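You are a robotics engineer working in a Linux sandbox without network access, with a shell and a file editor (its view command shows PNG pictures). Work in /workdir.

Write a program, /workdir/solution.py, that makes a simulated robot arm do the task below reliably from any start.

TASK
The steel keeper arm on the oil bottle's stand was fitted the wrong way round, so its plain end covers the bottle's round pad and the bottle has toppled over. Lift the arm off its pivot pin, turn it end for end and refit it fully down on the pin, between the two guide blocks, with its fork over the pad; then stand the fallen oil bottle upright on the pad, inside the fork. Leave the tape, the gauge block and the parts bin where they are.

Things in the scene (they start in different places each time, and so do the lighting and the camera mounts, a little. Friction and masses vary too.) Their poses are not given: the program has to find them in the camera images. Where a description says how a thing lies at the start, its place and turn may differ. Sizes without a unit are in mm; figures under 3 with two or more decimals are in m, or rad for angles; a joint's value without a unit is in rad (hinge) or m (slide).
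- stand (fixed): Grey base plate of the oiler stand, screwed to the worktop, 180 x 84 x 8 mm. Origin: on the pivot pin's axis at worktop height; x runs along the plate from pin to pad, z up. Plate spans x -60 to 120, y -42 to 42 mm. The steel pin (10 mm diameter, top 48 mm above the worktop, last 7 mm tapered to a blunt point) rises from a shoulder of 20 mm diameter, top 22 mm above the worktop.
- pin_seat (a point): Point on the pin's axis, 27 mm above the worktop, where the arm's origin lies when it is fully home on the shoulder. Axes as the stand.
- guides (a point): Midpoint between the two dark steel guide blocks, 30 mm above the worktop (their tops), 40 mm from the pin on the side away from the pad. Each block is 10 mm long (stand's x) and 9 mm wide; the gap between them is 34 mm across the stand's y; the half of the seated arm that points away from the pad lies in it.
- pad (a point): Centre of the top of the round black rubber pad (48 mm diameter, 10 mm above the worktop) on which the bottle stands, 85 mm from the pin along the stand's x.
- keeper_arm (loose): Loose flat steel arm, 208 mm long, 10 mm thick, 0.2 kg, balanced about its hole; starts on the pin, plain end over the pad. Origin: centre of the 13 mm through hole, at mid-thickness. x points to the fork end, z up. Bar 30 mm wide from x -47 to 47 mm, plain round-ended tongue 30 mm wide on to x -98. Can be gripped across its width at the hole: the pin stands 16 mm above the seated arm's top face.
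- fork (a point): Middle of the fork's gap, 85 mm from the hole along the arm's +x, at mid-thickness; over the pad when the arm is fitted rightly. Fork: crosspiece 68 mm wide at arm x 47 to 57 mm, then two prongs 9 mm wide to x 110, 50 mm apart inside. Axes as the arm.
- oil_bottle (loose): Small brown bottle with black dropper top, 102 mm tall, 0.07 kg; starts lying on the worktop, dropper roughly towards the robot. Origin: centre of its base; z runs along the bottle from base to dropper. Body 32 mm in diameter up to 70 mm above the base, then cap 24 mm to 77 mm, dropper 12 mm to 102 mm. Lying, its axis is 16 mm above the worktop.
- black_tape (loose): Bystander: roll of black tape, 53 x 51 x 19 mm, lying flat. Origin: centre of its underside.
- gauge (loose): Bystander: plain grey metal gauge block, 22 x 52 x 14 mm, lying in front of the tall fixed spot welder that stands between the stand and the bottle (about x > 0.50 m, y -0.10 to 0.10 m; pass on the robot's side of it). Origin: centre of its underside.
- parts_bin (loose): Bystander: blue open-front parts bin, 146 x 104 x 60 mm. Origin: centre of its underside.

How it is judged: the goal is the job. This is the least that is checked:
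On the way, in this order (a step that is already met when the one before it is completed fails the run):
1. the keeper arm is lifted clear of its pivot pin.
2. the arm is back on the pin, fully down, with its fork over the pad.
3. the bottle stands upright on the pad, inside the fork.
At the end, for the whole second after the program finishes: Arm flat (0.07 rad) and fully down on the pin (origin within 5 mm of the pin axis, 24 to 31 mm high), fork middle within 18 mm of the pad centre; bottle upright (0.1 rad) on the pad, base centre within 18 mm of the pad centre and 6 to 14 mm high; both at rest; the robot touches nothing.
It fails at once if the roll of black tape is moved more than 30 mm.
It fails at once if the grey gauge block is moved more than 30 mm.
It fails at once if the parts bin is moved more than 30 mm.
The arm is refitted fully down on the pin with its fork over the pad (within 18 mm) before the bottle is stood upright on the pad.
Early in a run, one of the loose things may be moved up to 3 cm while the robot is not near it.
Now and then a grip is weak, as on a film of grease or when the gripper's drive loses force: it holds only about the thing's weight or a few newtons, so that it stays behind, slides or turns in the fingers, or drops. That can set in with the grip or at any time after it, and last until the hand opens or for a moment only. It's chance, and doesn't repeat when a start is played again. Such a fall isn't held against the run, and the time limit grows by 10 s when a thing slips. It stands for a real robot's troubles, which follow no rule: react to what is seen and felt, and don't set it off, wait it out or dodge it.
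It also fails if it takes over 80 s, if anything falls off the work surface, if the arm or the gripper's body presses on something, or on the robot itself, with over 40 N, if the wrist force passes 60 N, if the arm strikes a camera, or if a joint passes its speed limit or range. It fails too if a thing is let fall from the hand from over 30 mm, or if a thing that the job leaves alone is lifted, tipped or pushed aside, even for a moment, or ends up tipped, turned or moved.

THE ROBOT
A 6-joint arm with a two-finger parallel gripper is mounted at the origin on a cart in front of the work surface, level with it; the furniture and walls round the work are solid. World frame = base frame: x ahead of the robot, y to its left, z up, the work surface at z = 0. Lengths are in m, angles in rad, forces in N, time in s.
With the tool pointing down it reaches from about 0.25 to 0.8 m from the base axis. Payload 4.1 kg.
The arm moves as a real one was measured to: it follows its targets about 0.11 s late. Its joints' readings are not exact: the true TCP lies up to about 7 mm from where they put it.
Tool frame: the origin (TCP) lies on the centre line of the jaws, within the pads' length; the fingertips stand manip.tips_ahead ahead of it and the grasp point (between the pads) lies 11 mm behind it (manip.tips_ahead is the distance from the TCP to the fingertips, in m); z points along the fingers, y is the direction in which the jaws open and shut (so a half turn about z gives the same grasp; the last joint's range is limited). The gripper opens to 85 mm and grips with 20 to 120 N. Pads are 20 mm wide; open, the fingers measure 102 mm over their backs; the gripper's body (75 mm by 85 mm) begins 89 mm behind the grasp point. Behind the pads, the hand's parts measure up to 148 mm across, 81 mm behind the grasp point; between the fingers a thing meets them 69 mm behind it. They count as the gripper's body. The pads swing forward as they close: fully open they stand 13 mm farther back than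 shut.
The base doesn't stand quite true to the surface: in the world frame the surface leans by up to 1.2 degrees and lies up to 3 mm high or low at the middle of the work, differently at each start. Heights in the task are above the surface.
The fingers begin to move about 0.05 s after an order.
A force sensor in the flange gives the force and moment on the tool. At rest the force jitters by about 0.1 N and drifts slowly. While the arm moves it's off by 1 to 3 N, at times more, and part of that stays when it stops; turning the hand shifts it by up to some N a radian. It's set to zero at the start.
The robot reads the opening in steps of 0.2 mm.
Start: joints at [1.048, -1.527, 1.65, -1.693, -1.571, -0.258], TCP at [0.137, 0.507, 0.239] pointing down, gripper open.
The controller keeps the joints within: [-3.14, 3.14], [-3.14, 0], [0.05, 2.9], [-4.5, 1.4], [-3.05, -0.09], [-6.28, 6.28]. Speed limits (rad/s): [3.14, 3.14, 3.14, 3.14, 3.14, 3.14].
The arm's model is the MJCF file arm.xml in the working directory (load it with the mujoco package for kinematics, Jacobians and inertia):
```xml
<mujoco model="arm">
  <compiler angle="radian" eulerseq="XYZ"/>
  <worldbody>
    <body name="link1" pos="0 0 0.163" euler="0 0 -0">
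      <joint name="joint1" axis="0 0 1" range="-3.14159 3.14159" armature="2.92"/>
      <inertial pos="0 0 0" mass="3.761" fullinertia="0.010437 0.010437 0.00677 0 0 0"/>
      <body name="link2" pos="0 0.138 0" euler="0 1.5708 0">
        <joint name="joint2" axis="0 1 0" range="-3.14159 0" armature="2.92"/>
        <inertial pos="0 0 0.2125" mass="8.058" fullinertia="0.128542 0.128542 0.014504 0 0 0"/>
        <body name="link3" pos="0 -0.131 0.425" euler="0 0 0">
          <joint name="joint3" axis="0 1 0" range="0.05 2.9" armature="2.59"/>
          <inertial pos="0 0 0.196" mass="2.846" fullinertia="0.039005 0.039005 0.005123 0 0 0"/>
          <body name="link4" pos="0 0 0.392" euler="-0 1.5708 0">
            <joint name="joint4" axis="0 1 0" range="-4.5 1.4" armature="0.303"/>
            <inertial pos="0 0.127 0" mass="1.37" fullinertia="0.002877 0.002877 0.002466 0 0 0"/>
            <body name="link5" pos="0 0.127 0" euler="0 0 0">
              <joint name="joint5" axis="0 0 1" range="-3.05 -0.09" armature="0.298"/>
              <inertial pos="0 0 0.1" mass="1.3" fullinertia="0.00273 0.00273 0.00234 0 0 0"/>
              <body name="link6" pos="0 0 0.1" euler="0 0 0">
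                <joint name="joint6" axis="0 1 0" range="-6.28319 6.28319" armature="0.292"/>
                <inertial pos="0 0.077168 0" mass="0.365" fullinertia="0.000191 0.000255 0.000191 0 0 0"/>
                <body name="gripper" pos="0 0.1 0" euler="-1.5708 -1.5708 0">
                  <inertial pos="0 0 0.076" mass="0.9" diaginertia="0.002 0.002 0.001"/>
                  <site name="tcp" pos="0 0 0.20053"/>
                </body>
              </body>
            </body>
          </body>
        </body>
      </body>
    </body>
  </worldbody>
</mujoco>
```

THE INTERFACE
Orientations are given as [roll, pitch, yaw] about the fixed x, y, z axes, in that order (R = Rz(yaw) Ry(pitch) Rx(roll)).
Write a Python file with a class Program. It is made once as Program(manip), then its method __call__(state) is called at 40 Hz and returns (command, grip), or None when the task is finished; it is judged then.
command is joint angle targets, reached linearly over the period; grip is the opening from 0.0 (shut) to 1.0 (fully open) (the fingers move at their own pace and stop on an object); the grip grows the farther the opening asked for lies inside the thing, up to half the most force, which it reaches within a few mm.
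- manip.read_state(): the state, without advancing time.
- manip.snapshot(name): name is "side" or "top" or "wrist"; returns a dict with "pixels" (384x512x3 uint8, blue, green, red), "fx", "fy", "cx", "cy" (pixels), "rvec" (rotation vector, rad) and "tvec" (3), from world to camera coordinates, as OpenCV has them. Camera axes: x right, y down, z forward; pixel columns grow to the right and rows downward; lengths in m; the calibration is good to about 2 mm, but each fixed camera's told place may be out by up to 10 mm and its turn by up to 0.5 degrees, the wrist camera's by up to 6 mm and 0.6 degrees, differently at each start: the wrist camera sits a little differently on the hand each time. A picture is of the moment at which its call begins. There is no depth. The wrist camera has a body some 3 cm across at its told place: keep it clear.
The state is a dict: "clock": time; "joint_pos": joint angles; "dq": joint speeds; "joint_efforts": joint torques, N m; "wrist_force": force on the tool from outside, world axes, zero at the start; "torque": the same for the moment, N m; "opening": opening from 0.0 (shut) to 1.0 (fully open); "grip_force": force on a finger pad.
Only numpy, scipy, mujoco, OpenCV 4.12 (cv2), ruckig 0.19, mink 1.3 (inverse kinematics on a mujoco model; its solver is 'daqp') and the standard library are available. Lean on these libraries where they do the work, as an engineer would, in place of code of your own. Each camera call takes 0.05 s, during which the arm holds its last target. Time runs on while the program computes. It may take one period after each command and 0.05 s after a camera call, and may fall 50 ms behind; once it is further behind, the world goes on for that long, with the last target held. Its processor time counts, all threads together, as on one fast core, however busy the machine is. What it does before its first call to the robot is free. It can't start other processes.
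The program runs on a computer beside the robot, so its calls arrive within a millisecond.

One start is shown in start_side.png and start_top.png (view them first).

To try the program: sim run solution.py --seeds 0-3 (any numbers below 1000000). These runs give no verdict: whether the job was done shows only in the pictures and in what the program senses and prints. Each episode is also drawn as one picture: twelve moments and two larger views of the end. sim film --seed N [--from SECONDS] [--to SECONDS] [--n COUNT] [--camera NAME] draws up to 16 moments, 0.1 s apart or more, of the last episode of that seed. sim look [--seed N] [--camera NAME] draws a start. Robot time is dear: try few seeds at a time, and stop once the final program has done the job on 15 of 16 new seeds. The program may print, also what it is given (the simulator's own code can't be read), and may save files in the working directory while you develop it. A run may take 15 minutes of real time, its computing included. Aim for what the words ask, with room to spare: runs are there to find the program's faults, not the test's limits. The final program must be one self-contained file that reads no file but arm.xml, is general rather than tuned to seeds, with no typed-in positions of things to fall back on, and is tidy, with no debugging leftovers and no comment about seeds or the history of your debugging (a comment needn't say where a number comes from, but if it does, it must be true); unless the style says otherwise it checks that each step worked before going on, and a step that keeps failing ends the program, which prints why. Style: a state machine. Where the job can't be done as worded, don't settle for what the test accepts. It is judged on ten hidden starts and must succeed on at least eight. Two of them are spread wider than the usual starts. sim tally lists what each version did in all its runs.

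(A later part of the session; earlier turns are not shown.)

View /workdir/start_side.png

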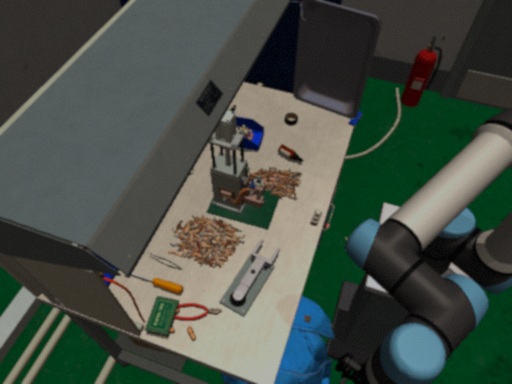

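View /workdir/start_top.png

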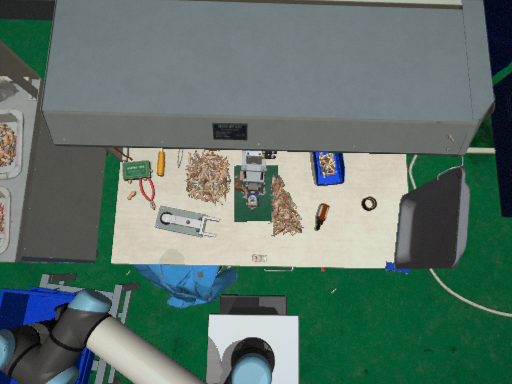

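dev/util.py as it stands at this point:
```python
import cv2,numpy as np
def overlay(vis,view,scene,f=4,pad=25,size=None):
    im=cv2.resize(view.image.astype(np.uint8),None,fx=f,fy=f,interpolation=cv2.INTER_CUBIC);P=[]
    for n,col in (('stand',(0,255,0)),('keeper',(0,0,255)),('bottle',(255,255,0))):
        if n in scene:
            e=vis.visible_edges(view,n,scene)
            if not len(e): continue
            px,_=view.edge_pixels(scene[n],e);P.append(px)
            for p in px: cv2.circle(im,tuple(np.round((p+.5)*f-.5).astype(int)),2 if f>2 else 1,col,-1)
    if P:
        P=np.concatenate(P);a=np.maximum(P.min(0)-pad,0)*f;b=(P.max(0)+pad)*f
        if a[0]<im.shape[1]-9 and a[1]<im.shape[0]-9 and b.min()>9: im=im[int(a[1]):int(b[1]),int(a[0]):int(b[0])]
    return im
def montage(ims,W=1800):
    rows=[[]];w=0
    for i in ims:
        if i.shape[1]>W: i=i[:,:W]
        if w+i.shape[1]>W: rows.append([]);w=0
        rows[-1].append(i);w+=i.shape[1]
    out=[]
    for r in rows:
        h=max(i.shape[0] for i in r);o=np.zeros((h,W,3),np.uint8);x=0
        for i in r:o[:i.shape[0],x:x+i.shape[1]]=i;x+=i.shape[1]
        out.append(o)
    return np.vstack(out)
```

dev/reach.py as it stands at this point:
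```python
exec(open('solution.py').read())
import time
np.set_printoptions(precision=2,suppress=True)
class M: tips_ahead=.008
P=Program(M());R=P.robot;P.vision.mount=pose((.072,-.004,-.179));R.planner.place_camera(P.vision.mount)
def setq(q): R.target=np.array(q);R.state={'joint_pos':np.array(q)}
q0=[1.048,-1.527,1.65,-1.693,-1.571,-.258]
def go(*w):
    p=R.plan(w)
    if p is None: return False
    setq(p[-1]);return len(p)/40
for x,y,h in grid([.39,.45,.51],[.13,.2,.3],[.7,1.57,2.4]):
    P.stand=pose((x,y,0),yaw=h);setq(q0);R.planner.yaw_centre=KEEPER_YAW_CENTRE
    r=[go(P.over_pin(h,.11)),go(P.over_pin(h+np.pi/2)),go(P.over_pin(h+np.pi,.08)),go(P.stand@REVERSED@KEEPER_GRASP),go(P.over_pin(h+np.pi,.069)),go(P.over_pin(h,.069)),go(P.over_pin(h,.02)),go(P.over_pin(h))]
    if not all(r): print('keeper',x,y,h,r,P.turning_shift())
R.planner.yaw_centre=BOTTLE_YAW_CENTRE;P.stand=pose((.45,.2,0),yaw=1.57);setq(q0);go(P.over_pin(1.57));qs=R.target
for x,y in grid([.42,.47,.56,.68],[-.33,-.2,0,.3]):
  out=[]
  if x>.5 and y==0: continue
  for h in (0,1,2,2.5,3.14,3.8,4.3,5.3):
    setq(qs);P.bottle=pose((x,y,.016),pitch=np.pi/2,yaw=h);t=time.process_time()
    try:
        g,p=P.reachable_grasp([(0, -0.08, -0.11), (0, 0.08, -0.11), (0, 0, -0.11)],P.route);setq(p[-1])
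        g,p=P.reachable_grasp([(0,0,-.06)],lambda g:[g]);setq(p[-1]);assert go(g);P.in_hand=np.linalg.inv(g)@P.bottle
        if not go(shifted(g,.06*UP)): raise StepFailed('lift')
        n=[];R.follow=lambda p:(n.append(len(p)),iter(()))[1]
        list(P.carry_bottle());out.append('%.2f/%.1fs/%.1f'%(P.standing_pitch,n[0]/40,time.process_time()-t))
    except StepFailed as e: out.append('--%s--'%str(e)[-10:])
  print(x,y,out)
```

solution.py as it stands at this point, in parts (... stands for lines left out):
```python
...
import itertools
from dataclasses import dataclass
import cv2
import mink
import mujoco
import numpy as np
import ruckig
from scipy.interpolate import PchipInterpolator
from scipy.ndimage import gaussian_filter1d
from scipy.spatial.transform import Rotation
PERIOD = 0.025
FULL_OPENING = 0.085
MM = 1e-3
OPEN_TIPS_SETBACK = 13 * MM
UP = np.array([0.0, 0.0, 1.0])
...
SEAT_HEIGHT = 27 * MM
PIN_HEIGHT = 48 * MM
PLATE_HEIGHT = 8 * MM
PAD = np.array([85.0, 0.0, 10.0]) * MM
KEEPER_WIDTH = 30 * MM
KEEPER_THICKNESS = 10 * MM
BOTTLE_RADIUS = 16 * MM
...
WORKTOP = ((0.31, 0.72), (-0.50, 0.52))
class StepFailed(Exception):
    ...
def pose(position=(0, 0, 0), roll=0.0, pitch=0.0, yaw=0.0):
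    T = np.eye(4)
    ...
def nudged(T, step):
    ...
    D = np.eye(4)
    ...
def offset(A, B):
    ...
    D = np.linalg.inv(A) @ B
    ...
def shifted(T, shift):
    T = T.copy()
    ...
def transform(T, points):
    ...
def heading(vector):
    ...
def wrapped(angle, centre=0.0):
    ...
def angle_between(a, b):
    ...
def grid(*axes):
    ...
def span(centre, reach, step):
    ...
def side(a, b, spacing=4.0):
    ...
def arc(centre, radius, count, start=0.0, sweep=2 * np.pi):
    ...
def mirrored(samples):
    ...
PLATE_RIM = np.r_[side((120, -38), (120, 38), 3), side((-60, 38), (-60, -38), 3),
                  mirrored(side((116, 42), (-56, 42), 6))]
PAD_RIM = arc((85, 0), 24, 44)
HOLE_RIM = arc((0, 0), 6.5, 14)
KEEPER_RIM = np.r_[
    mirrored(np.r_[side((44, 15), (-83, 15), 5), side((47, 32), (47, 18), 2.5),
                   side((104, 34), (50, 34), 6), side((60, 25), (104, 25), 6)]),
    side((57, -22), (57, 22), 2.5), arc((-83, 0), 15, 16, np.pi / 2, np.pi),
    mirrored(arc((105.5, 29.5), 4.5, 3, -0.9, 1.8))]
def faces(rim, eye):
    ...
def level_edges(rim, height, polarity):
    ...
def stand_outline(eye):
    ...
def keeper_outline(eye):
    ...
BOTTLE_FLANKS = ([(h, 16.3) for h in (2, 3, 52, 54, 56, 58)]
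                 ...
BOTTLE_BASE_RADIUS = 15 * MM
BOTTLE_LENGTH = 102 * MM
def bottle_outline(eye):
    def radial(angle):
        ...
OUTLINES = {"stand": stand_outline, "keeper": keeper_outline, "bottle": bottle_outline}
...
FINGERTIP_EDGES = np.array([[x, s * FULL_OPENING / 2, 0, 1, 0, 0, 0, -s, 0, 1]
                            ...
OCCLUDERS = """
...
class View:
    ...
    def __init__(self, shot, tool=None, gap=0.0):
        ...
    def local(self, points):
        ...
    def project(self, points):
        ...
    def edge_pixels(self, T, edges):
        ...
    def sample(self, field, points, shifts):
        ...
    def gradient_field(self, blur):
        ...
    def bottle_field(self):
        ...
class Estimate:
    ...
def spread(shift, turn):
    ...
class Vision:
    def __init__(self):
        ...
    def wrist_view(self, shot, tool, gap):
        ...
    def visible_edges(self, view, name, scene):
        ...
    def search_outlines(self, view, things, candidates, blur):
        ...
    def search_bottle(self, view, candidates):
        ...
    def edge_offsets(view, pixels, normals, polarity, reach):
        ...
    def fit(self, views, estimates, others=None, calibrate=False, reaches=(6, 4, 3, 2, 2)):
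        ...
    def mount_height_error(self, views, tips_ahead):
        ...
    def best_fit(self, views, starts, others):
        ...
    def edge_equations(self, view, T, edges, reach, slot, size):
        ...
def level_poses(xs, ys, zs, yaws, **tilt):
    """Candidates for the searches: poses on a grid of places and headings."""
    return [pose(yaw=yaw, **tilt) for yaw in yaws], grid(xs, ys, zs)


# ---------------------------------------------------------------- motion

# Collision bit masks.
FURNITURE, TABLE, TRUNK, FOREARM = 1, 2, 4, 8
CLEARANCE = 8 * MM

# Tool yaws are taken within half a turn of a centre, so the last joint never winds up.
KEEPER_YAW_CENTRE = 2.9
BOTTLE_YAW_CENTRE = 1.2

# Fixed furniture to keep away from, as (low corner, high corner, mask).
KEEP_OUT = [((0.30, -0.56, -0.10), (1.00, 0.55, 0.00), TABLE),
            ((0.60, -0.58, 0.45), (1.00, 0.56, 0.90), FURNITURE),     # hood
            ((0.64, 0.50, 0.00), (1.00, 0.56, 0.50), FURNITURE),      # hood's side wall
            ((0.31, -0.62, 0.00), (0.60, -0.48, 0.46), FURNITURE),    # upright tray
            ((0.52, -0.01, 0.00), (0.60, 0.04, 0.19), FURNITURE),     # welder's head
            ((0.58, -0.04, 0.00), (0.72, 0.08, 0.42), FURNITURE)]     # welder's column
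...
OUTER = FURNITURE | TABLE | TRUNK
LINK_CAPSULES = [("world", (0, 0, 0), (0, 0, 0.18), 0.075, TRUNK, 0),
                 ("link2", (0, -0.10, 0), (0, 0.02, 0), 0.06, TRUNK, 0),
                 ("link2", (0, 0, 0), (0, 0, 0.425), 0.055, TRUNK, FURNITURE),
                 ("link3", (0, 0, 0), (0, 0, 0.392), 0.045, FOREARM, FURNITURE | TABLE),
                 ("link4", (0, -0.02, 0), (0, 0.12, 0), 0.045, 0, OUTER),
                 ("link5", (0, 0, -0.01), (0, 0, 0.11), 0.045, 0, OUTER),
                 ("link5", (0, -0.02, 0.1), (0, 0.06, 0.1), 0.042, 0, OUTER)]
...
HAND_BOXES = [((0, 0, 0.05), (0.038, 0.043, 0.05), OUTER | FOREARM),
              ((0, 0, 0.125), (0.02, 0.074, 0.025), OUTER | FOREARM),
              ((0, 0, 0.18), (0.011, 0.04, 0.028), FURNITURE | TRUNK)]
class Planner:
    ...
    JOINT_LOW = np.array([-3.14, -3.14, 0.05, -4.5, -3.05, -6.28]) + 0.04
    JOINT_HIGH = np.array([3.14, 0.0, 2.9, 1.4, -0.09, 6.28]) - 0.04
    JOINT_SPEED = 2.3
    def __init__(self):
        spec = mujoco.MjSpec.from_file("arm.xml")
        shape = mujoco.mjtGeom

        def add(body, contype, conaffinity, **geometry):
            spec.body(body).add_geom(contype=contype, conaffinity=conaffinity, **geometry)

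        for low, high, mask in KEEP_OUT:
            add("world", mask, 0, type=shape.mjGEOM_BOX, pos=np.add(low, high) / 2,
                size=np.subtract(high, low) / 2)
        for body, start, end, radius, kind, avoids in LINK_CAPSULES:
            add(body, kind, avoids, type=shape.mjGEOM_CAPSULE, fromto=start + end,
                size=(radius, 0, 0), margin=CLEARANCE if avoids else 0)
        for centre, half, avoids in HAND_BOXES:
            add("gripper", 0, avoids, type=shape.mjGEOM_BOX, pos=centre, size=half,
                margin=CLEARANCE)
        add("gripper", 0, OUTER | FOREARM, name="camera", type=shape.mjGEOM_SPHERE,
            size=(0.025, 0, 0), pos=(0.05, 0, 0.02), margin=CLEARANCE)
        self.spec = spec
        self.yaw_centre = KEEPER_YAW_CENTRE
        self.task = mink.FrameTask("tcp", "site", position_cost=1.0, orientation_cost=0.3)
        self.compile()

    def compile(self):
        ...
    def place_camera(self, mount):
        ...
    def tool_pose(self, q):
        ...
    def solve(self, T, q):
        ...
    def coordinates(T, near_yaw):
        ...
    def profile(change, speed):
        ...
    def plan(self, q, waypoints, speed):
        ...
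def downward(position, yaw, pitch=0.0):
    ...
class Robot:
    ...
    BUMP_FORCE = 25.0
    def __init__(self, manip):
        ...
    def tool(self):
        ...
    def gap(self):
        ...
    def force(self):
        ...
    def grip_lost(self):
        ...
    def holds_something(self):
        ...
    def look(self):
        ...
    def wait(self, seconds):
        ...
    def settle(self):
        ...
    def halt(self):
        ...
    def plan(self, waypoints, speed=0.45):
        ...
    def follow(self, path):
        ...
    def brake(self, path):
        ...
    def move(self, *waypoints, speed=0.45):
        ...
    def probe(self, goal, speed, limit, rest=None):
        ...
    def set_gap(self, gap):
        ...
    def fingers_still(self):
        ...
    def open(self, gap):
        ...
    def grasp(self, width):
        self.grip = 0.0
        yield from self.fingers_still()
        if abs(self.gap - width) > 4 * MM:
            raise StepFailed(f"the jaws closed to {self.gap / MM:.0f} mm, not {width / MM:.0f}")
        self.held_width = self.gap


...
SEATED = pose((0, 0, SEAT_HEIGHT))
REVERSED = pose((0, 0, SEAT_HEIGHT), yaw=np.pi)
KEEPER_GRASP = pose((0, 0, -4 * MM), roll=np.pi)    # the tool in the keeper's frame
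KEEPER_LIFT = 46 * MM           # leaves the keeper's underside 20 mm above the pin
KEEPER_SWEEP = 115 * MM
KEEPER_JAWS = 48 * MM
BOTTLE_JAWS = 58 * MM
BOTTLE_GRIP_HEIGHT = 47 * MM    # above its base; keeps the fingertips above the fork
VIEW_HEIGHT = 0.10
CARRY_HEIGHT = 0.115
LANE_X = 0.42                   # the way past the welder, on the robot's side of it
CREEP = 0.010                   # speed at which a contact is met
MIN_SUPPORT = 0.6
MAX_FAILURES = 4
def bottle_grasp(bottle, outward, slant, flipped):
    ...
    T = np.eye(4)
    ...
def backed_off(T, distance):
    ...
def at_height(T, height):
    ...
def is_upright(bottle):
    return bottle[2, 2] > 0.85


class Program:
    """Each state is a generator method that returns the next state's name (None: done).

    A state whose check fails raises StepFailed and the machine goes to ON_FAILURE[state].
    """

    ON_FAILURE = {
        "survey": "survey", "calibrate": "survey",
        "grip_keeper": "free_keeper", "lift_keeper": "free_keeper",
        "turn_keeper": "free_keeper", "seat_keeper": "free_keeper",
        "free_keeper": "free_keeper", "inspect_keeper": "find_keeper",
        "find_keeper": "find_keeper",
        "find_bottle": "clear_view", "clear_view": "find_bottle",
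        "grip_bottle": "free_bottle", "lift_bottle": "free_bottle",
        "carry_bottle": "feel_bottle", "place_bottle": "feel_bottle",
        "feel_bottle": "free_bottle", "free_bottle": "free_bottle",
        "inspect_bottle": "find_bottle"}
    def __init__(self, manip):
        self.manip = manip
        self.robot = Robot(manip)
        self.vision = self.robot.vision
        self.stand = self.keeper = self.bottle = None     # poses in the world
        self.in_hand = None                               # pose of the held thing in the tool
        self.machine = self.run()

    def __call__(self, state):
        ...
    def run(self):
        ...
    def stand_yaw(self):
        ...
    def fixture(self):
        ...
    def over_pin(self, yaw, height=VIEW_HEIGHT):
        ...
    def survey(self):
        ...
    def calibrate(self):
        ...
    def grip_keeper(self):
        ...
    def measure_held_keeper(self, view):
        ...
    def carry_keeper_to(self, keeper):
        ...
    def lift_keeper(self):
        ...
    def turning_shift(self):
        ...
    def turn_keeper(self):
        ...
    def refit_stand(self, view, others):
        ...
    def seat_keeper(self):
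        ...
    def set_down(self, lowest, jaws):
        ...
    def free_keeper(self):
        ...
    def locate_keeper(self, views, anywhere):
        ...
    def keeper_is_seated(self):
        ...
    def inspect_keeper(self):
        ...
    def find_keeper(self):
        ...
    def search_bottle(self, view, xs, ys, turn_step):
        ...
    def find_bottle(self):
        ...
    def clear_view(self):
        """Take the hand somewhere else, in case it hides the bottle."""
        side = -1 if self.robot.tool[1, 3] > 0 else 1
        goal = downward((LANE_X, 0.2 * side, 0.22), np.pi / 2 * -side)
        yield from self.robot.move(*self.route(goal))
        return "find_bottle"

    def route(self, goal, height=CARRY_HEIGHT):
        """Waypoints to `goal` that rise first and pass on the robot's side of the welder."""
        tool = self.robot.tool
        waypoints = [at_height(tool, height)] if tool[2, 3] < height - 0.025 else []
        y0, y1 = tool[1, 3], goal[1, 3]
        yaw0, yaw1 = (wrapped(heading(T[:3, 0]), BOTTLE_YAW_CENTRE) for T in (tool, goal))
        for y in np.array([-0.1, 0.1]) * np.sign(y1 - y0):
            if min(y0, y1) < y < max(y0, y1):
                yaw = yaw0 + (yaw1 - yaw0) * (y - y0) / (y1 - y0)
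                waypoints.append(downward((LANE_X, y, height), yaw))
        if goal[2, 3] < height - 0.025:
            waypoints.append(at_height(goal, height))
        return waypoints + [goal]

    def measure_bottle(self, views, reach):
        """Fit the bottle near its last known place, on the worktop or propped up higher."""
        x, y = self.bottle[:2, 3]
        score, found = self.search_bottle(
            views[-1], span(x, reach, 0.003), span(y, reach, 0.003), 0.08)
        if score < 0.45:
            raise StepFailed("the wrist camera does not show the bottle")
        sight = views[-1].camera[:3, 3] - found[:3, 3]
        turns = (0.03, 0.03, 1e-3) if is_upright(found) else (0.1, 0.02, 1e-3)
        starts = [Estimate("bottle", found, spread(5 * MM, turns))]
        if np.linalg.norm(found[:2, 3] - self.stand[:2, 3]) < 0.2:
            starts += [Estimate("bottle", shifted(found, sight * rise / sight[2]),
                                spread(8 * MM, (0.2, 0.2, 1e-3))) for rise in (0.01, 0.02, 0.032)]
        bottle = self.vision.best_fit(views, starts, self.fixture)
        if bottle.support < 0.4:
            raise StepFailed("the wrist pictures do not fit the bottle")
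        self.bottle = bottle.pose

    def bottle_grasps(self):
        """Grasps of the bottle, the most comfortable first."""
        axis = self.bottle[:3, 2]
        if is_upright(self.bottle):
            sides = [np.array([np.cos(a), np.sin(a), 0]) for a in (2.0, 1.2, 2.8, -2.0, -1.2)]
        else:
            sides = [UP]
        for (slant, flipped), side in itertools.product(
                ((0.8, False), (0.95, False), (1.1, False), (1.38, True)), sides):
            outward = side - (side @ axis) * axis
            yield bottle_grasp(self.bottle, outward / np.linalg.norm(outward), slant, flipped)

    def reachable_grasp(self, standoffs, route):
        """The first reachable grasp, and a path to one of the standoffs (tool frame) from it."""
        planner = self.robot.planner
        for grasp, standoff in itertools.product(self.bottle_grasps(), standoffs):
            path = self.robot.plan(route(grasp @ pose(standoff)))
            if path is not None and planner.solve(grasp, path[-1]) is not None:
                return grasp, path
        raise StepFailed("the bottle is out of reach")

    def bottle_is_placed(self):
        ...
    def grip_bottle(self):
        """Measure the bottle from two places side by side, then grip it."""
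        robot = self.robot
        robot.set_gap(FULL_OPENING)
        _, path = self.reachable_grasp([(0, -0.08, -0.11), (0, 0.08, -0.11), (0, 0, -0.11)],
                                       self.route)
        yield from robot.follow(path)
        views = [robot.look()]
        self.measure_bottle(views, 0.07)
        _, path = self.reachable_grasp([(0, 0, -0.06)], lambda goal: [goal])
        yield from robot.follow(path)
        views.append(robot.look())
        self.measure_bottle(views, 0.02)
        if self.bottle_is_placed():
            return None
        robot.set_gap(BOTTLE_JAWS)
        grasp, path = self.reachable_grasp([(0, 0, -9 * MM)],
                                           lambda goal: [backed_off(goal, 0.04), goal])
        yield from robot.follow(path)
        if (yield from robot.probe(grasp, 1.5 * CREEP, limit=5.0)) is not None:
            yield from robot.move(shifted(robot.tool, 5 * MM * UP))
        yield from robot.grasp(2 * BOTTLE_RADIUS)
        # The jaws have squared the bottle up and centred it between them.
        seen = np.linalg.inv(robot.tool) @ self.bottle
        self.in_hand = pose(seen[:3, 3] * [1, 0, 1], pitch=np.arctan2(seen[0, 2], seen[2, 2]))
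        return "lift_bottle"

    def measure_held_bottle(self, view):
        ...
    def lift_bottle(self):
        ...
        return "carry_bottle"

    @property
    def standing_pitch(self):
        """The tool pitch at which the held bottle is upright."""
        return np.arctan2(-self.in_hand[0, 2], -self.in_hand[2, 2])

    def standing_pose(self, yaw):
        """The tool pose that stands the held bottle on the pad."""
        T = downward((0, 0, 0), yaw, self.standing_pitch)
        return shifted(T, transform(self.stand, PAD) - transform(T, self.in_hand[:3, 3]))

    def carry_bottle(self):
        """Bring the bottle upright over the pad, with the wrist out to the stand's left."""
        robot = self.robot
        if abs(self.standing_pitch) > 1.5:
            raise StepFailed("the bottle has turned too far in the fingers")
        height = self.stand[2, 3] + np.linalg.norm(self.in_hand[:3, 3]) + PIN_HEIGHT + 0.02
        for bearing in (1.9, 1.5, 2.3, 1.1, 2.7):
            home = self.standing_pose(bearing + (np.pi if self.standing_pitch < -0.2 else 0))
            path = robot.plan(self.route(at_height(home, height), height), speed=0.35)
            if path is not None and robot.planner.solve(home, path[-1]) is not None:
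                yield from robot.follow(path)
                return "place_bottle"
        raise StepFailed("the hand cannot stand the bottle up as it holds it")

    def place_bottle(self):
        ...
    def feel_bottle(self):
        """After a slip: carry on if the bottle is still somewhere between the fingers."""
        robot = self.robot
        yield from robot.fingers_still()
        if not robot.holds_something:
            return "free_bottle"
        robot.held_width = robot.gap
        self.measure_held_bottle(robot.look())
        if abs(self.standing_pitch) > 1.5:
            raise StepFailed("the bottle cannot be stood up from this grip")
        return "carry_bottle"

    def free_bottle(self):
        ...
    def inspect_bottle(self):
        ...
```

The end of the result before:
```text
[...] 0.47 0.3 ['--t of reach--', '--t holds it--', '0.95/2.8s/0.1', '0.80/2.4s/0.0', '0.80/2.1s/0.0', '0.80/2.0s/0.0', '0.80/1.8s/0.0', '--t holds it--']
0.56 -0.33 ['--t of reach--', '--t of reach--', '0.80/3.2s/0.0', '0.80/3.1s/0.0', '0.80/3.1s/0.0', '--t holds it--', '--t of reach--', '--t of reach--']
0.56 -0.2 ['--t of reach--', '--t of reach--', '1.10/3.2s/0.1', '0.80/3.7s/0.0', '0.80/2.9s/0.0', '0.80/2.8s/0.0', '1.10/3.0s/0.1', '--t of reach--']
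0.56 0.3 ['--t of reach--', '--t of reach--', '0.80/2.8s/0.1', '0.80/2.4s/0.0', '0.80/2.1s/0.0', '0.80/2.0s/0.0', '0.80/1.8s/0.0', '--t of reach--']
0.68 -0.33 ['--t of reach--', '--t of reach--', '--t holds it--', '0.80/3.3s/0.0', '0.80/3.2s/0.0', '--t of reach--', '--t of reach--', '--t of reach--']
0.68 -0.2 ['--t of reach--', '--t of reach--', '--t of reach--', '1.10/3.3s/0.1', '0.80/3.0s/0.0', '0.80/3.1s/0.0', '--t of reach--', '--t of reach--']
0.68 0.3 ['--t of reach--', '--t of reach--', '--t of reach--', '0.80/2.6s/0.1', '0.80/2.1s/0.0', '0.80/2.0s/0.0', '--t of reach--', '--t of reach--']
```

```bash
cd /workdir; python - <<'E'
s=open('solution.py').read()
def rep(a,b):
    global s
    assert s.count(a)==1,(a,s.count(a)); s=s.replace(a,b)
rep("(0.60, 0.04, 0.19)","(0.60, 0.035, 0.18)")
rep("size=(0.025, 0, 0)","size=(0.02, 0, 0)")
a=s.index("    def route(");b=s.index("    def measure_bottle")
s=s[:a]+'''    def route(self, goal, height=CARRY_HEIGHT, speed=0.45):
        """A path to `goal` that rises first and passes on the robot's side of the welder."""
        tool = self.robot.tool
        y0, y1 = tool[1, 3], goal[1, 3]
        yaw0, yaw1 = (wrapped(heading(T[:3, 0]), BOTTLE_YAW_CENTRE) for T in (tool, goal))
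        lane = [downward((LANE_X, y, height), yaw0 + (yaw1 - yaw0) * (y - y0) / (y1 - y0))
                for y in np.array([-0.1, 0.1]) * np.sign(y1 - y0) if min(y0, y1) < y < max(y0, y1)]
        rise, sink = ([at_height(T, height)] if T[2, 3] < height - 0.025 else []
                      for T in (tool, goal))
        path = self.robot.plan(rise + lane + sink + [goal], speed)
        if path is None:    # a leaning hand needs more room: travel with it pointing down
            first, last = (downward((*T[:2, 3], height), yaw)
                           for T, yaw in ((tool, yaw0), (goal, yaw1)))
            path = self.robot.plan([first] + lane + [last, goal], speed)
        return path

'''+s[b:]
rep("yield from self.robot.move(*self.route(goal))","yield from self.robot.follow(self.route(goal))")
rep("self.robot.plan(route(grasp @ pose(standoff)))","path_to(grasp @ pose(standoff))")
rep("def reachable_grasp(self, standoffs, route)","def reachable_grasp(self, standoffs, path_to)")
rep("lambda goal: [goal])","lambda goal: robot.plan([goal]))")
rep('''self.reachable_grasp([(0, 0, -9 * MM)],
                                           lambda goal: [backed_off(goal, 0.04), goal])''','''self.reachable_grasp(
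            [(0, 0, -9 * MM)], lambda goal: robot.plan([backed_off(goal, 0.04), goal], 0.2))''')
rep("robot.plan(self.route(at_height(home, height), height), speed=0.35)","self.route(at_height(home, height), height, speed=0.35)")
rep('''        for (slant, flipped), side in itertools.product(
                ((0.8, False), (0.95, False), (1.1, False), (1.38, True)), sides):''','''        # The last ones only serve to lay the bottle down again the right way round.
        styles = [(0.8, False), (0.95, False), (1.1, False),
                  (1.57, False), (1.57, True), (1.9, True)]
        for (slant, flipped), side in itertools.product(styles, sides):''')
rep('''        if abs(self.standing_pitch) > 1.5:
            raise StepFailed("the bottle has turned too far in the fingers")
''','')
rep('''        for bearing in (1.9, 1.5, 2.3, 1.1, 2.7):''','''        for bearing in (1.9, 1.5, 2.3, 1.1, 2.7) if abs(self.standing_pitch) < 1.3 else ():''')
rep('''        raise StepFailed("the hand cannot stand the bottle up as it holds it")
''','''        raise StepFailed("the hand cannot stand the bottle up as it holds it")

    def relay_bottle(self):
        """Lay the bottle where it was first found, dropper toward the robot, for a new grip."""
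        x, y, z = self.first_found
        yaw = np.arctan2(y, x) + (np.pi if self.in_hand[0, 2] > 0 else 0)
        pitch = np.clip(wrapped(2 * self.standing_pitch - np.pi) / 2, -0.7, 0.7)
        robot = self.robot
        goal = downward((x, y, z + 0.065), yaw, pitch)
        yield from robot.follow(self.route(goal, self.carry_height, speed=0.35))
        self.measure_held_bottle(robot.look())
        ends = transform(self.bottle, [(0, 0, 0), (0, 0, BOTTLE_LENGTH)])
        drop = ends[:, 2].min() - z - 8 * MM
        yield from robot.move(shifted(robot.tool, -max(drop, 0) * UP), speed=0.15)
        return "free_bottle"
''')
rep('''        if abs(self.standing_pitch) > 1.5:
            raise StepFailed("the bottle cannot be stood up from this grip")
''','')
rep('''        height = self.stand[2, 3] + np.linalg.norm(self.in_hand[:3, 3]) + PIN_HEIGHT + 0.02
''','''        height = self.carry_height
''')
rep('''        raise StepFailed("the hand cannot stand the bottle up as it holds it")
''','''        print("The bottle cannot be stood up from this grip; laying it down again.")
        return "relay_bottle"
''')
rep('''    def standing_pose(''','''    @property
    def carry_height(self):
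        """A tool height at which the held bottle clears the pin, however it is turned."""
        return self.stand[2, 3] + PIN_HEIGHT + np.linalg.norm(self.in_hand[:3, 3]) + 0.02

    def standing_pose(''')
rep('''        "feel_bottle": "free_bottle",''','''        "feel_bottle": "free_bottle", "relay_bottle": "free_bottle",
       ''')
rep('''        if self.bottle_is_placed():
            return None
''','''        if self.bottle_is_placed():
            return None
        if self.first_found is None:
            self.first_found = transform(self.bottle, BOTTLE_GRIP_HEIGHT * UP)
''')
rep('''        self.machine = self.run()''','''        self.first_found = None                           # where the bottle's middle lay
        self.machine = self.run()''')
open('solution.py','w').write(s)
E
sed -i 's/lambda g:\[g\]/lambda g:R.plan([g])/; s/n\[0\]\/40/(n or [0])[0]\/40/' dev/reach.py; OMP_NUM_THREADS=1 python dev/reach.py | grep -v 'laying it'
cat > dev/run.sh <<'E'
#!/bin/bash
# usage: run.sh seeds [extra python]
cd /workdir; cat solution.py dev/tail.py > dev_run.py; echo "$2" >> dev_run.py; sim run dev_run.py --seeds $1
E
chmod +x dev/run.sh; dev/run.sh 1 "TOUCH=True"
```

```text
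keeper 0.51 0.13 2.4 [1.8, 1.325, False, False, False, 1.325, 0.6, 0.725] [-0.01  0.03  0.  ]
0.42 -0.33 ['0.80/3.9s/0.3', '0.95/3.9s/0.1', '0.80/3.2s/0.0', '0.95/3.1s/0.1', '0.80/3.0s/0.0', '1.57/0.0s/0.0', '1.57/0.0s/0.2', '1.57/0.0s/0.3']
0.42 -0.2 ['0.80/3.6s/0.2', '1.57/0.0s/0.2', '0.80/3.3s/0.0', '1.10/3.0s/0.1', '0.95/2.9s/0.1', '0.80/2.8s/0.0', '1.10/2.8s/0.1', '1.10/2.8s/0.3']
0.42 0.0 ['1.57/0.0s/0.2', '-1.90/0.0s/0.3', '0.80/2.9s/0.0', '0.80/2.7s/0.0', '1.57/0.0s/0.2', '0.80/2.1s/0.1', '0.80/2.1s/0.0', '-1.90/0.0s/0.3']
0.42 0.3 ['1.57/0.0s/0.1', '0.95/2.6s/0.1', '0.80/3.1s/0.0', '0.80/2.6s/0.0', '0.80/2.1s/0.0', '0.95/1.9s/0.1', '0.80/1.8s/0.0', '1.10/1.7s/0.1']
0.47 -0.33 ['1.57/0.0s/0.3', '0.95/3.9s/0.2', '0.80/3.2s/0.0', '0.80/3.2s/0.0', '0.80/3.0s/0.0', '1.57/0.0s/0.2', '1.57/0.0s/0.2', '1.57/0.0s/0.2']
0.47 -0.2 ['1.57/0.0s/0.2', '1.57/0.0s/0.3', '0.80/3.3s/0.1', '0.95/3.0s/0.0', '0.95/2.9s/0.0', '0.80/2.8s/0.0', '1.10/2.9s/0.2', '1.10/2.9s/0.3']
0.47 0.0 ['--t of reach--', '--t of reach--', '0.80/2.9s/0.0', '0.80/2.7s/0.0', '1.10/2.4s/0.1', '0.80/2.1s/0.1', '0.80/2.1s/0.0', '--t of reach--']
0.47 0.3 ['1.57/0.0s/0.1', '1.57/0.0s/0.1', '0.80/3.0s/0.0', '0.80/2.4s/0.0', '0.80/2.1s/0.0', '0.80/2.0s/0.0', '0.80/1.8s/0.0', '1.57/0.0s/0.1']
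0.56 -0.33 ['-1.57/0.0s/0.4', '1.57/0.0s/0.3', '0.80/3.2s/0.0', '0.80/3.1s/0.0', '0.80/3.1s/0.0', '1.57/0.0s/0.2', '1.57/0.0s/0.2', '-1.57/0.0s/0.4']
0.56 -0.2 ['0.95/0.0s/0.4', '1.57/0.0s/0.3', '1.10/3.2s/0.2', '0.80/3.7s/0.1', '0.80/2.9s/0.1', '0.80/2.8s/0.1', '1.10/3.0s/0.2', '1.57/0.0s/0.2']
0.56 0.3 ['-1.57/0.0s/0.2', '1.57/0.0s/0.1', '0.80/2.8s/0.1', '0.80/2.4s/0.0', '0.80/2.1s/0.0', '0.80/2.0s/0.0', '0.80/1.8s/0.0', '1.57/0.0s/0.1']
0.68 -0.33 ['--t of reach--', '--t of reach--', '1.10/0.0s/0.2', '0.80/3.3s/0.0', '0.80/3.2s/0.0', '--t of reach--', '--t of reach--', '--t of reach--']
0.68 -0.2 ['--t of reach--', '--t of reach--', '--t of reach--', '1.10/3.3s/0.1', '0.80/3.0s/0.0', '0.80/3.1s/0.0', '--t of reach--', '--t of reach--']
0.68 0.3 ['--t of reach--', '--t of reach--', '--t of reach--', '0.80/2.6s/0.1', '0.80/2.1s/0.0', '0.80/2.0s/0.0', '--t of reach--', '--t of reach--']
seed 1: ran (47.71 s, 1.56 s of it while the program computed)
  peaks (forces smoothed over 0.04 s; joint_speed as a share of its limit): {'wrist_N': 10.54, 'joint_speed': 0.7}
  printed:
    tag 2247022_1322
    0.0 survey gap 84.9 gf 0
    0.9 calibrate gap 84.9 gf 0
         fit stand sup 0.94 d=[ 5.2 -3.1  1.8] mm [ 0.002 -0.002  0.006]
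         fit keeper sup 0.92 d=[-4.9  3.4  3.2] mm [ 0.    -0.001  0.002]
         height err 1.1 mount [ 0.0743 -0.0042 -0.1787]
    6.0 grip_keeper gap 84.9 gf 0 [ 0.48   0.151  0.001 -0.458  0.889  0.002  0.003 -0.001  1.   ]
         contact [-1.8  0.8  3.8] short of goal 10.4
       TOUCH true-est mm 2.4
    12.3 lift_keeper gap 26.2 gf 61
         fit keeper sup 0.85 d=[ 0.7  0.4 -0.1] mm [ 0.    -0.001 -0.001]
         fit keeper sup 0.83 d=[-0.7 -0.   2.4] mm [-0.     0.046  0.001]
         fit keeper sup 0.80 d=[-0.  -0.  11.1] mm [-0.     0.179  0.001]
    13.2 turn_keeper gap 26.2 gf 60
    15.6 seat_keeper gap 26.2 gf 60
         fit keeper sup 0.78 d=[-0.   0.1 -0. ] mm [ 0. -0. -0.]
         fit keeper sup 0.79 d=[-0.7  0.1  3. ] mm [ 0.     0.06  -0.001]
         fit keeper sup 0.70 d=[-0.3  0.1  9. ] mm [0.001 0.15  0.002]
         fit stand sup 1.00 d=[ 0.1 -0.1 -0.2] mm [0.    0.001 0.   ]
         contact [-0.7 -0.   6.7] short of goal 5.5
    18.8 inspect_keeper gap 48.1 gf 0
         fit keeper sup 0.78 d=[-0.3 -0.4  0.7] mm [ 0.     0.005 -0.006]
    19.9 find_bottle gap 48.1 gf 0
    20.1 grip_bottle gap 48.1 gf 0
         fit bottle sup 1.00 d=[2.1 0.5 5. ] mm [ 0.008  0.001 -0.   ]
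         fit bottle sup 0.90 d=[-0.3 -2.5  5.3] mm [-0.059 -0.015 -0.   ]
    26.2 s: grip_bottle failed: the jaws closed to 28 mm, not 32
    26.2 free_bottle gap 27.6 gf 61
         contact [-1.9  0.9  4.6] short of goal 3.9
    28.4 find_bottle gap 57.9 gf 0
    28.6 grip_bottle gap 57.9 gf 0
         fit bottle sup 1.00 d=[1.9 0.3 6.2] mm [ 0.003  0.003 -0.   ]
         fit bottle sup 0.93 d=[-0.3  3.1  6.6] mm [ 0.012 -0.01   0.   ]
    33.0 s: grip_bottle failed: the jaws closed to 28 mm, not 32
    33.0 free_bottle gap 27.6 gf 61
         contact [-2.4  1.1  6.1] short of goal 3.7
    35.2 find_bottle gap 57.9 gf 0
    35.6 grip_bottle gap 57.9 gf 0
         fit bottle sup 0.93 d=[ 3.4 -7.9  3.8] mm [-0.137 -0.003 -0.   ]
         fit bottle sup 0.90 d=[0.3 4.3 3.9] mm [ 0.008 -0.005  0.   ]
    39.7 s: grip_bottle failed: the jaws closed to 28 mm, not 32
    39.7 free_bottle gap 27.8 gf 61
         contact [-1.9  0.9  5.6] short of goal 2.8
    42.0 find_bottle gap 57.9 gf 0
    42.3 grip_bottle gap 57.9 gf 0
         fit bottle sup 0.93 d=[ 4.4 -6.2  5.2] mm [-0.143 -0.002 -0.   ]
         fit bottle sup 0.93 d=[ 0.  -5.1  4.1] mm [-0.075 -0.004  0.   ]
    46.4 s: grip_bottle failed: the jaws closed to 28 mm, not 32
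    Giving up: grip_bottle failed 4 times.
    final bottle [-606.4496   52.5612    6.1249] [-0.9827  0.1854  0.004 ] keeper [-0.0003 -0.0004  0.0007  0.0002  0.0045 -0.0057]
seed 1 drawn, picture: /workdir/pics/film_3_1.png
1 run
```

```bash
cd /workdir; python - <<'E'
s=open('solution.py').read()
s=s.replace("if abs(self.gap - width) > 4 * MM:","if not -8 * MM < self.gap - width < 3 * MM:    # a firm grip reads a few mm under")
open('solution.py','w').write(s)
E
dev/run.sh 2-3 "TOUCH=True"
cat > dev/show.py <<'E'
import pickle,sys,glob,os
sys.path.insert(0,'dev');from util import *
exec(open('solution.py').read())
def mkview(d):
    v=View.__new__(View);v.__dict__.update(d);v.image=d['image'].astype(np.float32);return v
def load(tag): return pickle.load(open(glob.glob(f'data/r_{tag}*.pkl')[0],'rb'))
if __name__=='__main__':
  vis=Vision();ims=[]
  for tag in sys.argv[1].split(','):
    L,F=load(tag);G={}
    for f in F:
        if len(sys.argv)>2 and not any(k in f['state'] for k in sys.argv[2].split(',')): continue
        g=G.setdefault((f['t'],f['state']),{'v':f['views'][-1],'e':{}})
        for e in f['ests']:
            if e['name'] not in g['e'] or e['support']>g['e'][e['name']]['support']+.05: g['e'][e['name']]=e
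    for (t,n),g in G.items():
        im=overlay(vis,mkview(g['v']),{k:e['pose'] for k,e in g['e'].items()},f=int(os.environ.get('F',2)),pad=30).copy()
        cv2.putText(im,'%.1f %s'%(t,n),(2,14),0,.5,(0,255,255));ims.append(im)
  cv2.imwrite('m.png',montage(ims,1900))
E
```

```text
seed 2: ran (36.93 s, 1.41 s of it while the program computed)
  peaks (forces smoothed over 0.04 s; joint_speed as a share of its limit): {'wrist_N': 10.01, 'joint_speed': 0.7}
  printed:
    tag 2247875_1361
    0.0 survey gap 84.9 gf 0
    1.0 calibrate gap 84.9 gf 0
         fit stand sup 0.93 d=[6.  2.1 3.3] mm [ 0.002 -0.005 -0.003]
         fit keeper sup 0.85 d=[-5.6 -2.2  3.5] mm [-0.     0.002 -0.027]
         height err -1.0 mount [ 0.0754 -0.0084 -0.1785]
    5.9 grip_keeper gap 84.9 gf 0 [ 0.477  0.22   0.004  0.457  0.89   0.005 -0.001 -0.005  1.   ]
         contact [0.4 0.2 3.5] short of goal 9.2
       TOUCH true-est mm 1.2
    12.3 lift_keeper gap 26.0 gf 61
         fit keeper sup 0.74 d=[ 0.4  0.4 -0.1] mm [-0.    -0.     0.008]
         fit keeper sup 0.67 d=[-0.1  0.2  1.8] mm [-0.    -0.04  -0.004]
         fit keeper sup 0.70 d=[ 0.  -0.1  2.2] mm [ 0.     0.001 -0.001]
    13.3 turn_keeper gap 26.0 gf 60
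    15.6 seat_keeper gap 26.0 gf 60
         fit keeper sup 0.75 d=[ 0.1 -0.2 -0.2] mm [-0.     0.     0.002]
         fit keeper sup 0.75 d=[-0.  0.  9.] mm [-0.     0.149 -0.002]
         fit keeper sup 0.74 d=[-1.   0.1  3.4] mm [ 0.     0.083 -0.002]
         fit stand sup 0.99 d=[-0.2  0.1 -0.2] mm [-0.  0.  0.]
         contact [-2.4  0.2  8.5] short of goal 4.4
    19.0 inspect_keeper gap 48.1 gf 0
         fit keeper sup 0.79 d=[-0.1  0.3 -1.5] mm [-0.001 -0.001 -0.015]
    20.0 find_bottle gap 48.1 gf 0
    20.3 grip_bottle gap 48.1 gf 0
         fit bottle sup 0.93 d=[ 3.4 -8.5  2.5] mm [-0.14  -0.002  0.   ]
         fit bottle sup 0.96 d=[2.4 3.2 4.4] mm [0.002 0.001 0.   ]
    26.4 lift_bottle gap 27.6 gf 61 [ 0.636 -0.266  0.014  0.001 -0.    -1.    -0.965  0.261 -0.001]
         fit bottle sup 0.91 d=[-0.1  0.3 -0.3] mm [0.003 0.004 0.   ]
         fit bottle sup 0.52 d=[-0.4 -0.   0.3] mm [-0.003 -0.029 -0.   ]
         fit bottle sup 0.89 d=[2.2 0.1 4.8] mm [-0.002  0.034 -0.   ]
         fit bottle sup 0.67 d=[ 0.1 -0.  -6. ] mm [ 0.006  0.127 -0.   ]
         fit bottle sup 0.59 d=[-0.3  0.6  3.6] mm [-0.017  0.043 -0.   ]
    27.3 carry_bottle gap 27.6 gf 61
    30.9 place_bottle gap 27.6 gf 61
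         fit bottle sup 1.00 d=[-0.1 -0.3 -0.2] mm [-0.003  0.004 -0.   ]
         fit bottle sup 0.74 d=[ 0.1 -0.1 -1.2] mm [-0.004 -0.027 -0.   ]
         fit bottle sup 0.67 d=[ 1.3 -0.3 -3. ] mm [-0.005  0.078 -0.   ]
         fit bottle sup 0.70 d=[-0.  -0.  -0.2] mm [-0.005 -0.106 -0.   ]
         fit bottle sup 0.70 d=[ 0.6 -0.1 -2.7] mm [-0.003  0.213 -0.   ]
         fit stand sup 0.70 d=[-1.3  0.8 -0.1] mm [ 0.    -0.001 -0.001]
         contact [-0.7 -0.5  3.6] short of goal 7.6
    34.4 inspect_bottle gap 57.9 gf 0
         fit bottle sup 0.77 d=[ 1.6  1.  -0.4] mm [ 0.001 -0.009 -0.   ]
    Done after 35.6 s.
    final bottle [-0.175   2.5882 -0.4109] [-0.0089 -0.0013  1.    ] keeper [ 0.0012 -0.0005 -0.0014 -0.0012 -0.0005 -0.0138]
seed 3: ran (77.08 s, 3.38 s of it while the program computed)
  peaks (forces smoothed over 0.04 s; joint_speed as a share of its limit): {'wrist_N': 11.24, 'joint_speed': 0.7}
  printed:
    tag 2247875_1363
    0.0 survey gap 84.9 gf 0
    1.0 calibrate gap 84.9 gf 0
         fit stand sup 0.92 d=[-0.2 -0.3  0.2] mm [-0.001 -0.003  0.011]
         fit keeper sup 0.81 d=[ 0.4 -0.7  1.7] mm [ 0.001 -0.002 -0.009]
         height err 3.6 mount [ 0.0711 -0.0082 -0.1792]
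    5.9 grip_keeper gap 84.9 gf 0 [ 0.443  0.255 -0.003 -0.071  0.998  0.003 -0.    -0.003  1.   ]
         contact [-0.   0.6  3.7] short of goal 10.6
       TOUCH true-est mm 2.6
    12.1 lift_keeper gap 26.2 gf 60
         fit keeper sup 0.81 d=[ 0.4  0.1 -0.3] mm [0.    0.    0.003]
         fit keeper sup 0.84 d=[-0.9 -0.2 -0.9] mm [ 0.    -0.017  0.001]
         fit keeper sup 0.67 d=[-2.4  0.   4.2] mm [-0.001  0.093 -0.002]
    13.0 turn_keeper gap 26.2 gf 59
    15.4 seat_keeper gap 26.2 gf 59
         fit keeper sup 0.81 d=[ 0.   0.2 -0. ] mm [-0.    -0.001 -0.002]
         fit keeper sup 0.80 d=[-0.7 -0.1  2.6] mm [0.    0.054 0.001]
         fit keeper sup 0.73 d=[-1.3 -0.3 -1.2] mm [-0.     0.025 -0.007]
         fit stand sup 1.00 d=[ 0.1  0.3 -0.2] mm [-0.  0.  0.]
         contact [-1.  -0.   6.9] short of goal 5.8
    18.6 inspect_keeper gap 48.1 gf 0
         fit keeper sup 0.72 d=[-0.6  0.5  0.2] mm [-0.001  0.004 -0.002]
    19.6 s: inspect_keeper failed: the keeper is not seen seated with its fork over the pad
    19.7 find_keeper gap 48.1 gf 0
         fit keeper sup 0.78 d=[-1.2 -0.3 -2.4] mm [-0.028  0.015  0.001]
         fit keeper sup 0.78 d=[-1.2 -0.4 -2.5] mm [-0.036  0.016  0.001]
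         fit keeper sup 0.77 d=[-1.2 -0.2 -2.2] mm [-0.019  0.012  0.001]
         fit keeper sup 0.52 d=[-0.8  0.  -0.7] mm [ 0.014 -0.006  0.   ]
         fit keeper sup 0.25 d=[-0.2 -0.8  1.9] mm [-0.018 -0.047 -0.028]
         fit keeper sup 0.52 d=[-1.  -0.3 -1.4] mm [ 0.003 -0.003 -0.002]
         fit keeper sup 0.33 d=[-0.3  0.6 -2. ] mm [-0.07  -0.001 -0.008]
         fit keeper sup 0.27 d=[ 2.5 -2.7  5.2] mm [-0.02   0.012  0.007]
    21.0 grip_keeper gap 84.9 gf 0 [ 0.443  0.255 -0.004 -0.071  0.997  0.003 -0.    -0.003  1.   ]
    24.5 lift_keeper gap 26.2 gf 61
         fit keeper sup 0.78 d=[ 0.2 -0.7 -0.3] mm [0.    0.001 0.001]
         fit keeper sup 0.78 d=[ 0.  -0.3 -0.2] mm [-0.     0.002  0.001]
         fit keeper sup 0.80 d=[-1.3 -0.3  2.7] mm [0.    0.068 0.002]
    25.4 turn_keeper gap 26.2 gf 60
    26.1 seat_keeper gap 26.2 gf 60
         fit keeper sup 0.75 d=[-0.1 -0.  -0.2] mm [ 0.     0.001 -0.001]
         fit keeper sup 0.74 d=[-0.1 -0.2  0.1] mm [-0.     0.015 -0.001]
         fit keeper sup 0.75 d=[-0.1 -0.2  0.3] mm [-0.    -0.052 -0.001]
         fit stand sup 0.99 d=[-0.   0.  -0.2] mm [-0.     0.     0.001]
         contact [-1.9 -0.   6.5] short of goal 5.1
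    29.3 inspect_keeper gap 48.1 gf 0
         fit keeper sup 0.74 d=[-0.2  0.7  0.6] mm [0.    0.002 0.006]
    30.4 s: inspect_keeper failed: the keeper is not seen seated with its fork over the pad
    30.5 find_keeper gap 48.1 gf 0
         fit keeper sup 0.81 d=[-1.3 -0.9 -2.6] mm [-0.106  0.018 -0.   ]
         fit keeper sup 0.81 d=[-1.4 -0.9 -2.5] mm [-0.108  0.017 -0.   ]
    31.8 grip_keeper gap 84.9 gf 0 [ 0.443  0.255 -0.004 -0.071  0.997  0.002 -0.001 -0.002  1.   ]
    34.6 lift_keeper gap 26.2 gf 61
         fit keeper sup 0.73 d=[ 0.3 -0.7 -0.2] mm [ 0.    -0.     0.006]
         fit keeper sup 0.78 d=[-1.3 -0.4  2. ] mm [0.    0.074 0.003]
         fit keeper sup 0.78 d=[-1.5 -0.4 -0.9] mm [0.    0.007 0.002]
    35.5 turn_keeper gap 26.2 gf 60
    36.2 seat_keeper gap 26.2 gf 60
         fit keeper sup 0.75 d=[-0.   0.  -0.2] mm [ 0.     0.001 -0.002]
         fit keeper sup 0.76 d=[-0.1 -0.3  1.7] mm [-0.     0.013 -0.   ]
         fit keeper sup 0.78 d=[-0.2 -0.3  1.8] mm [-0.    -0.056 -0.001]
         fit stand sup 1.00 d=[ 0.1 -0.  -0.1] mm [-0.  0.  0.]
         contact [-2.3 -0.1  7.7] short of goal 4.6
    39.5 inspect_keeper gap 48.1 gf 0
         fit keeper sup 0.81 d=[-0.3  0.7  0.2] mm [-0.001  0.002 -0.   ]
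    40.6 find_bottle gap 48.1 gf 0
    40.8 grip_bottle gap 48.1 gf 0
         fit bottle sup 0.90 d=[ 4.1 -0.8  4.1] mm [-0.022  0.002 -0.   ]
         fit bottle sup 0.96 d=[4.1 3.4 1.8] mm [ 0.061  0.002 -0.   ]
    46.7 lift_bottle gap 27.6 gf 61 [ 0.505 -0.261  0.012  0.002 -0.    -1.    -0.987  0.162 -0.002]
         fit bottle sup 0.91 d=[-0.4 -0.1 -0.5] mm [-0.001  0.001 -0.   ]
         fit bottle sup 0.73 d=[1.3 0.6 3.5] mm [-0.016  0.081 -0.   ]
         fit bottle sup 0.91 d=[ 3.9 -0.2  5.3] mm [0.001 0.105 0.   ]
         fit bottle sup 0.30 d=[0.4 0.  0. ] mm [-0.    0.09 -0.  ]
         fit bottle sup 0.42 d=[-0.2  0.6  0.9] mm [-0.02  0.04  0.  ]
    47.6 carry_bottle gap 27.6 gf 61
    51.1 place_bottle gap 27.6 gf 61
         fit bottle sup 1.00 d=[-0.1 -0.1 -0.1] mm [-0.001  0.006 -0.   ]
         fit bottle sup 0.59 d=[ 1.5  0.2 -1.7] mm [-0.005  0.043 -0.   ]
         fit bottle sup 0.56 d=[ 1.5  0.2 -2.4] mm [-0.003  0.077  0.   ]
         fit bottle sup 0.67 d=[ 0.1  0.3 -3.3] mm [ 0.002  0.097 -0.   ]
         fit bottle sup 0.59 d=[ 0.2  0.2 -0.6] mm [-0.005 -0.037 -0.   ]
         fit stand sup 0.77 d=[-3.1  1.  -0. ] mm [-0.    -0.     0.001]
         contact [-1.7 -0.4  6.5] short of goal 9.8
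    54.4 inspect_bottle gap 57.9 gf 0
         fit bottle sup 0.47 d=[-0.7 -0.9 -0.3] mm [-0.002 -0.003 -0.   ]
    55.6 s: inspect_bottle failed: the bottle is not seen standing on the pad
    55.6 find_bottle gap 84.9 gf 0
    56.0 grip_bottle gap 84.9 gf 0
         fit bottle sup 0.25 d=[0.7 2.8 0. ] mm [-0.021  0.     0.   ]
         fit bottle sup 0.30 d=[-0.5  0.1 -0. ] mm [-0.04   0.014 -0.   ]
         fit bottle sup 0.50 d=[ 2.6  2.2 -1.9] mm [ 0.031  0.021 -0.   ]
         fit bottle sup 0.40 d=[ 1.8  4.3 -1.7] mm [ 0.138 -0.009  0.   ]
         fit bottle sup 0.42 d=[-1.6 -2.  -1.3] mm [0.004 0.006 0.   ]
         fit bottle sup 0.29 d=[-1.3  0.  -5.2] mm [0.014 0.003 0.   ]
         fit bottle sup 0.58 d=[-1.8  2.8  2.8] mm [0.076 0.015 0.   ]
         fit bottle sup 0.41 d=[ 0.7 -0.1 -3. ] mm [ 0.024  0.006 -0.   ]
    61.3 lift_bottle gap 24.2 gf 53 [ 0.446  0.331  0.023  1.     0.001 -0.015  0.015 -0.076  0.997]
         fit bottle sup 0.30 d=[-0.1 -0.4 -0.2] mm [-0.003 -0.001 -0.   ]
         fit bottle sup 0.67 d=[4.5 0.3 5. ] mm [ 0.009 -0.297  0.   ]
         fit bottle sup 0.50 d=[0.7 0.2 1.4] mm [ 0.004 -0.264  0.   ]
         fit bottle sup 0.56 d=[-0.7 -0.1  0.8] mm [ 0.001 -0.005  0.   ]
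         fit bottle sup 0.90 d=[0.5 0.8 4.2] mm [-0.005 -0.079 -0.001]
    62.1 carry_bottle gap 24.2 gf 53
    63.2 place_bottle gap 24.2 gf 53
         fit bottle sup 0.85 d=[-0.6  0.2  0.4] mm [ 0.001 -0.007 -0.   ]
         fit bottle sup 0.61 d=[ 3.2 -0.4  0.8] mm [ 0.003 -0.17   0.   ]
         fit bottle sup 0.80 d=[6.9 0.2 3.9] mm [ 0.012 -0.386  0.   ]
         fit bottle sup 0.87 d=[0.2 0.8 4.8] mm [ 0.001 -0.132 -0.   ]
         fit bottle sup 0.53 d=[ 0.8 -0.3 -0.9] mm [ 0.004 -0.071 -0.   ]
         fit stand sup 0.77 d=[-0.9 -0.5 -0. ] mm [-0. -0.  0.]
         contact [-0.8 -0.6  3.9] short of goal 8.2
    66.7 inspect_bottle gap 57.9 gf 0
         fit bottle sup 0.47 d=[-1.8  3.9 -0.3] mm [ 0.001 -0.002  0.   ]
    67.9 s: inspect_bottle failed: the bottle is not seen standing on the pad
    68.0 find_bottle gap 84.9 gf 0
    68.4 grip_bottle gap 84.9 gf 0
         fit bottle sup 0.20 d=[ 1.   2.5 -0.1] mm [-0.049  0.001  0.   ]
         fit bottle sup 0.30 d=[-0.4  0.3 -0. ] mm [-0.052  0.02  -0.   ]
         fit bottle sup 0.50 d=[ 2.3  2.1 -0.4] mm [0.025 0.003 0.   ]
         fit bottle sup 0.45 d=[ 3.9  4.  -1. ] mm [ 0.111  0.006 -0.   ]
    70.8 s: grip_bottle failed: the wrist camera does not show the bottle
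    70.8 free_bottle gap 84.9 gf 0
    72.1 find_bottle gap 84.9 gf 0
    72.7 grip_bottle gap 84.9 gf 0
         fit bottle sup 0.10 d=[ 1.   2.6 -0.1] mm [-0.047  0.001  0.   ]
         fit bottle sup 0.30 d=[-0.3  0.4 -0. ] mm [-0.051  0.019 -0.   ]
         fit bottle sup 0.45 d=[ 2.6  2.2 -0.8] mm [0.023 0.001 0.   ]
         fit bottle sup 0.60 d=[ 4.1  3.8 -1. ] mm [ 0.104 -0.004 -0.   ]
         fit bottle sup 0.61 d=[ 0.7 -0.1  2.3] mm [-0.022 -0.009 -0.   ]
         fit bottle sup 0.68 d=[4.6 1.2 0.4] mm [ 0.046 -0.056  0.   ]
         fit bottle sup 0.72 d=[ 2.9  2.5 -4.9] mm [-0.002 -0.026 -0.   ]
         fit bottle sup 0.62 d=[ 4.  -3.6  2.6] mm [-0.007  0.003  0.   ]
    Done after 75.6 s.
    final bottle [ 1.1551 -1.9439  3.9836] [-0.0556 -0.046   0.9974] keeper [ 0.0037  0.0002  0.0002 -0.      0.002  -0.0012]
seed 2 drawn, picture: /workdir/pics/film_5_2.png
seed 3 drawn, picture: /workdir/pics/film_5_3.png
2 run
```

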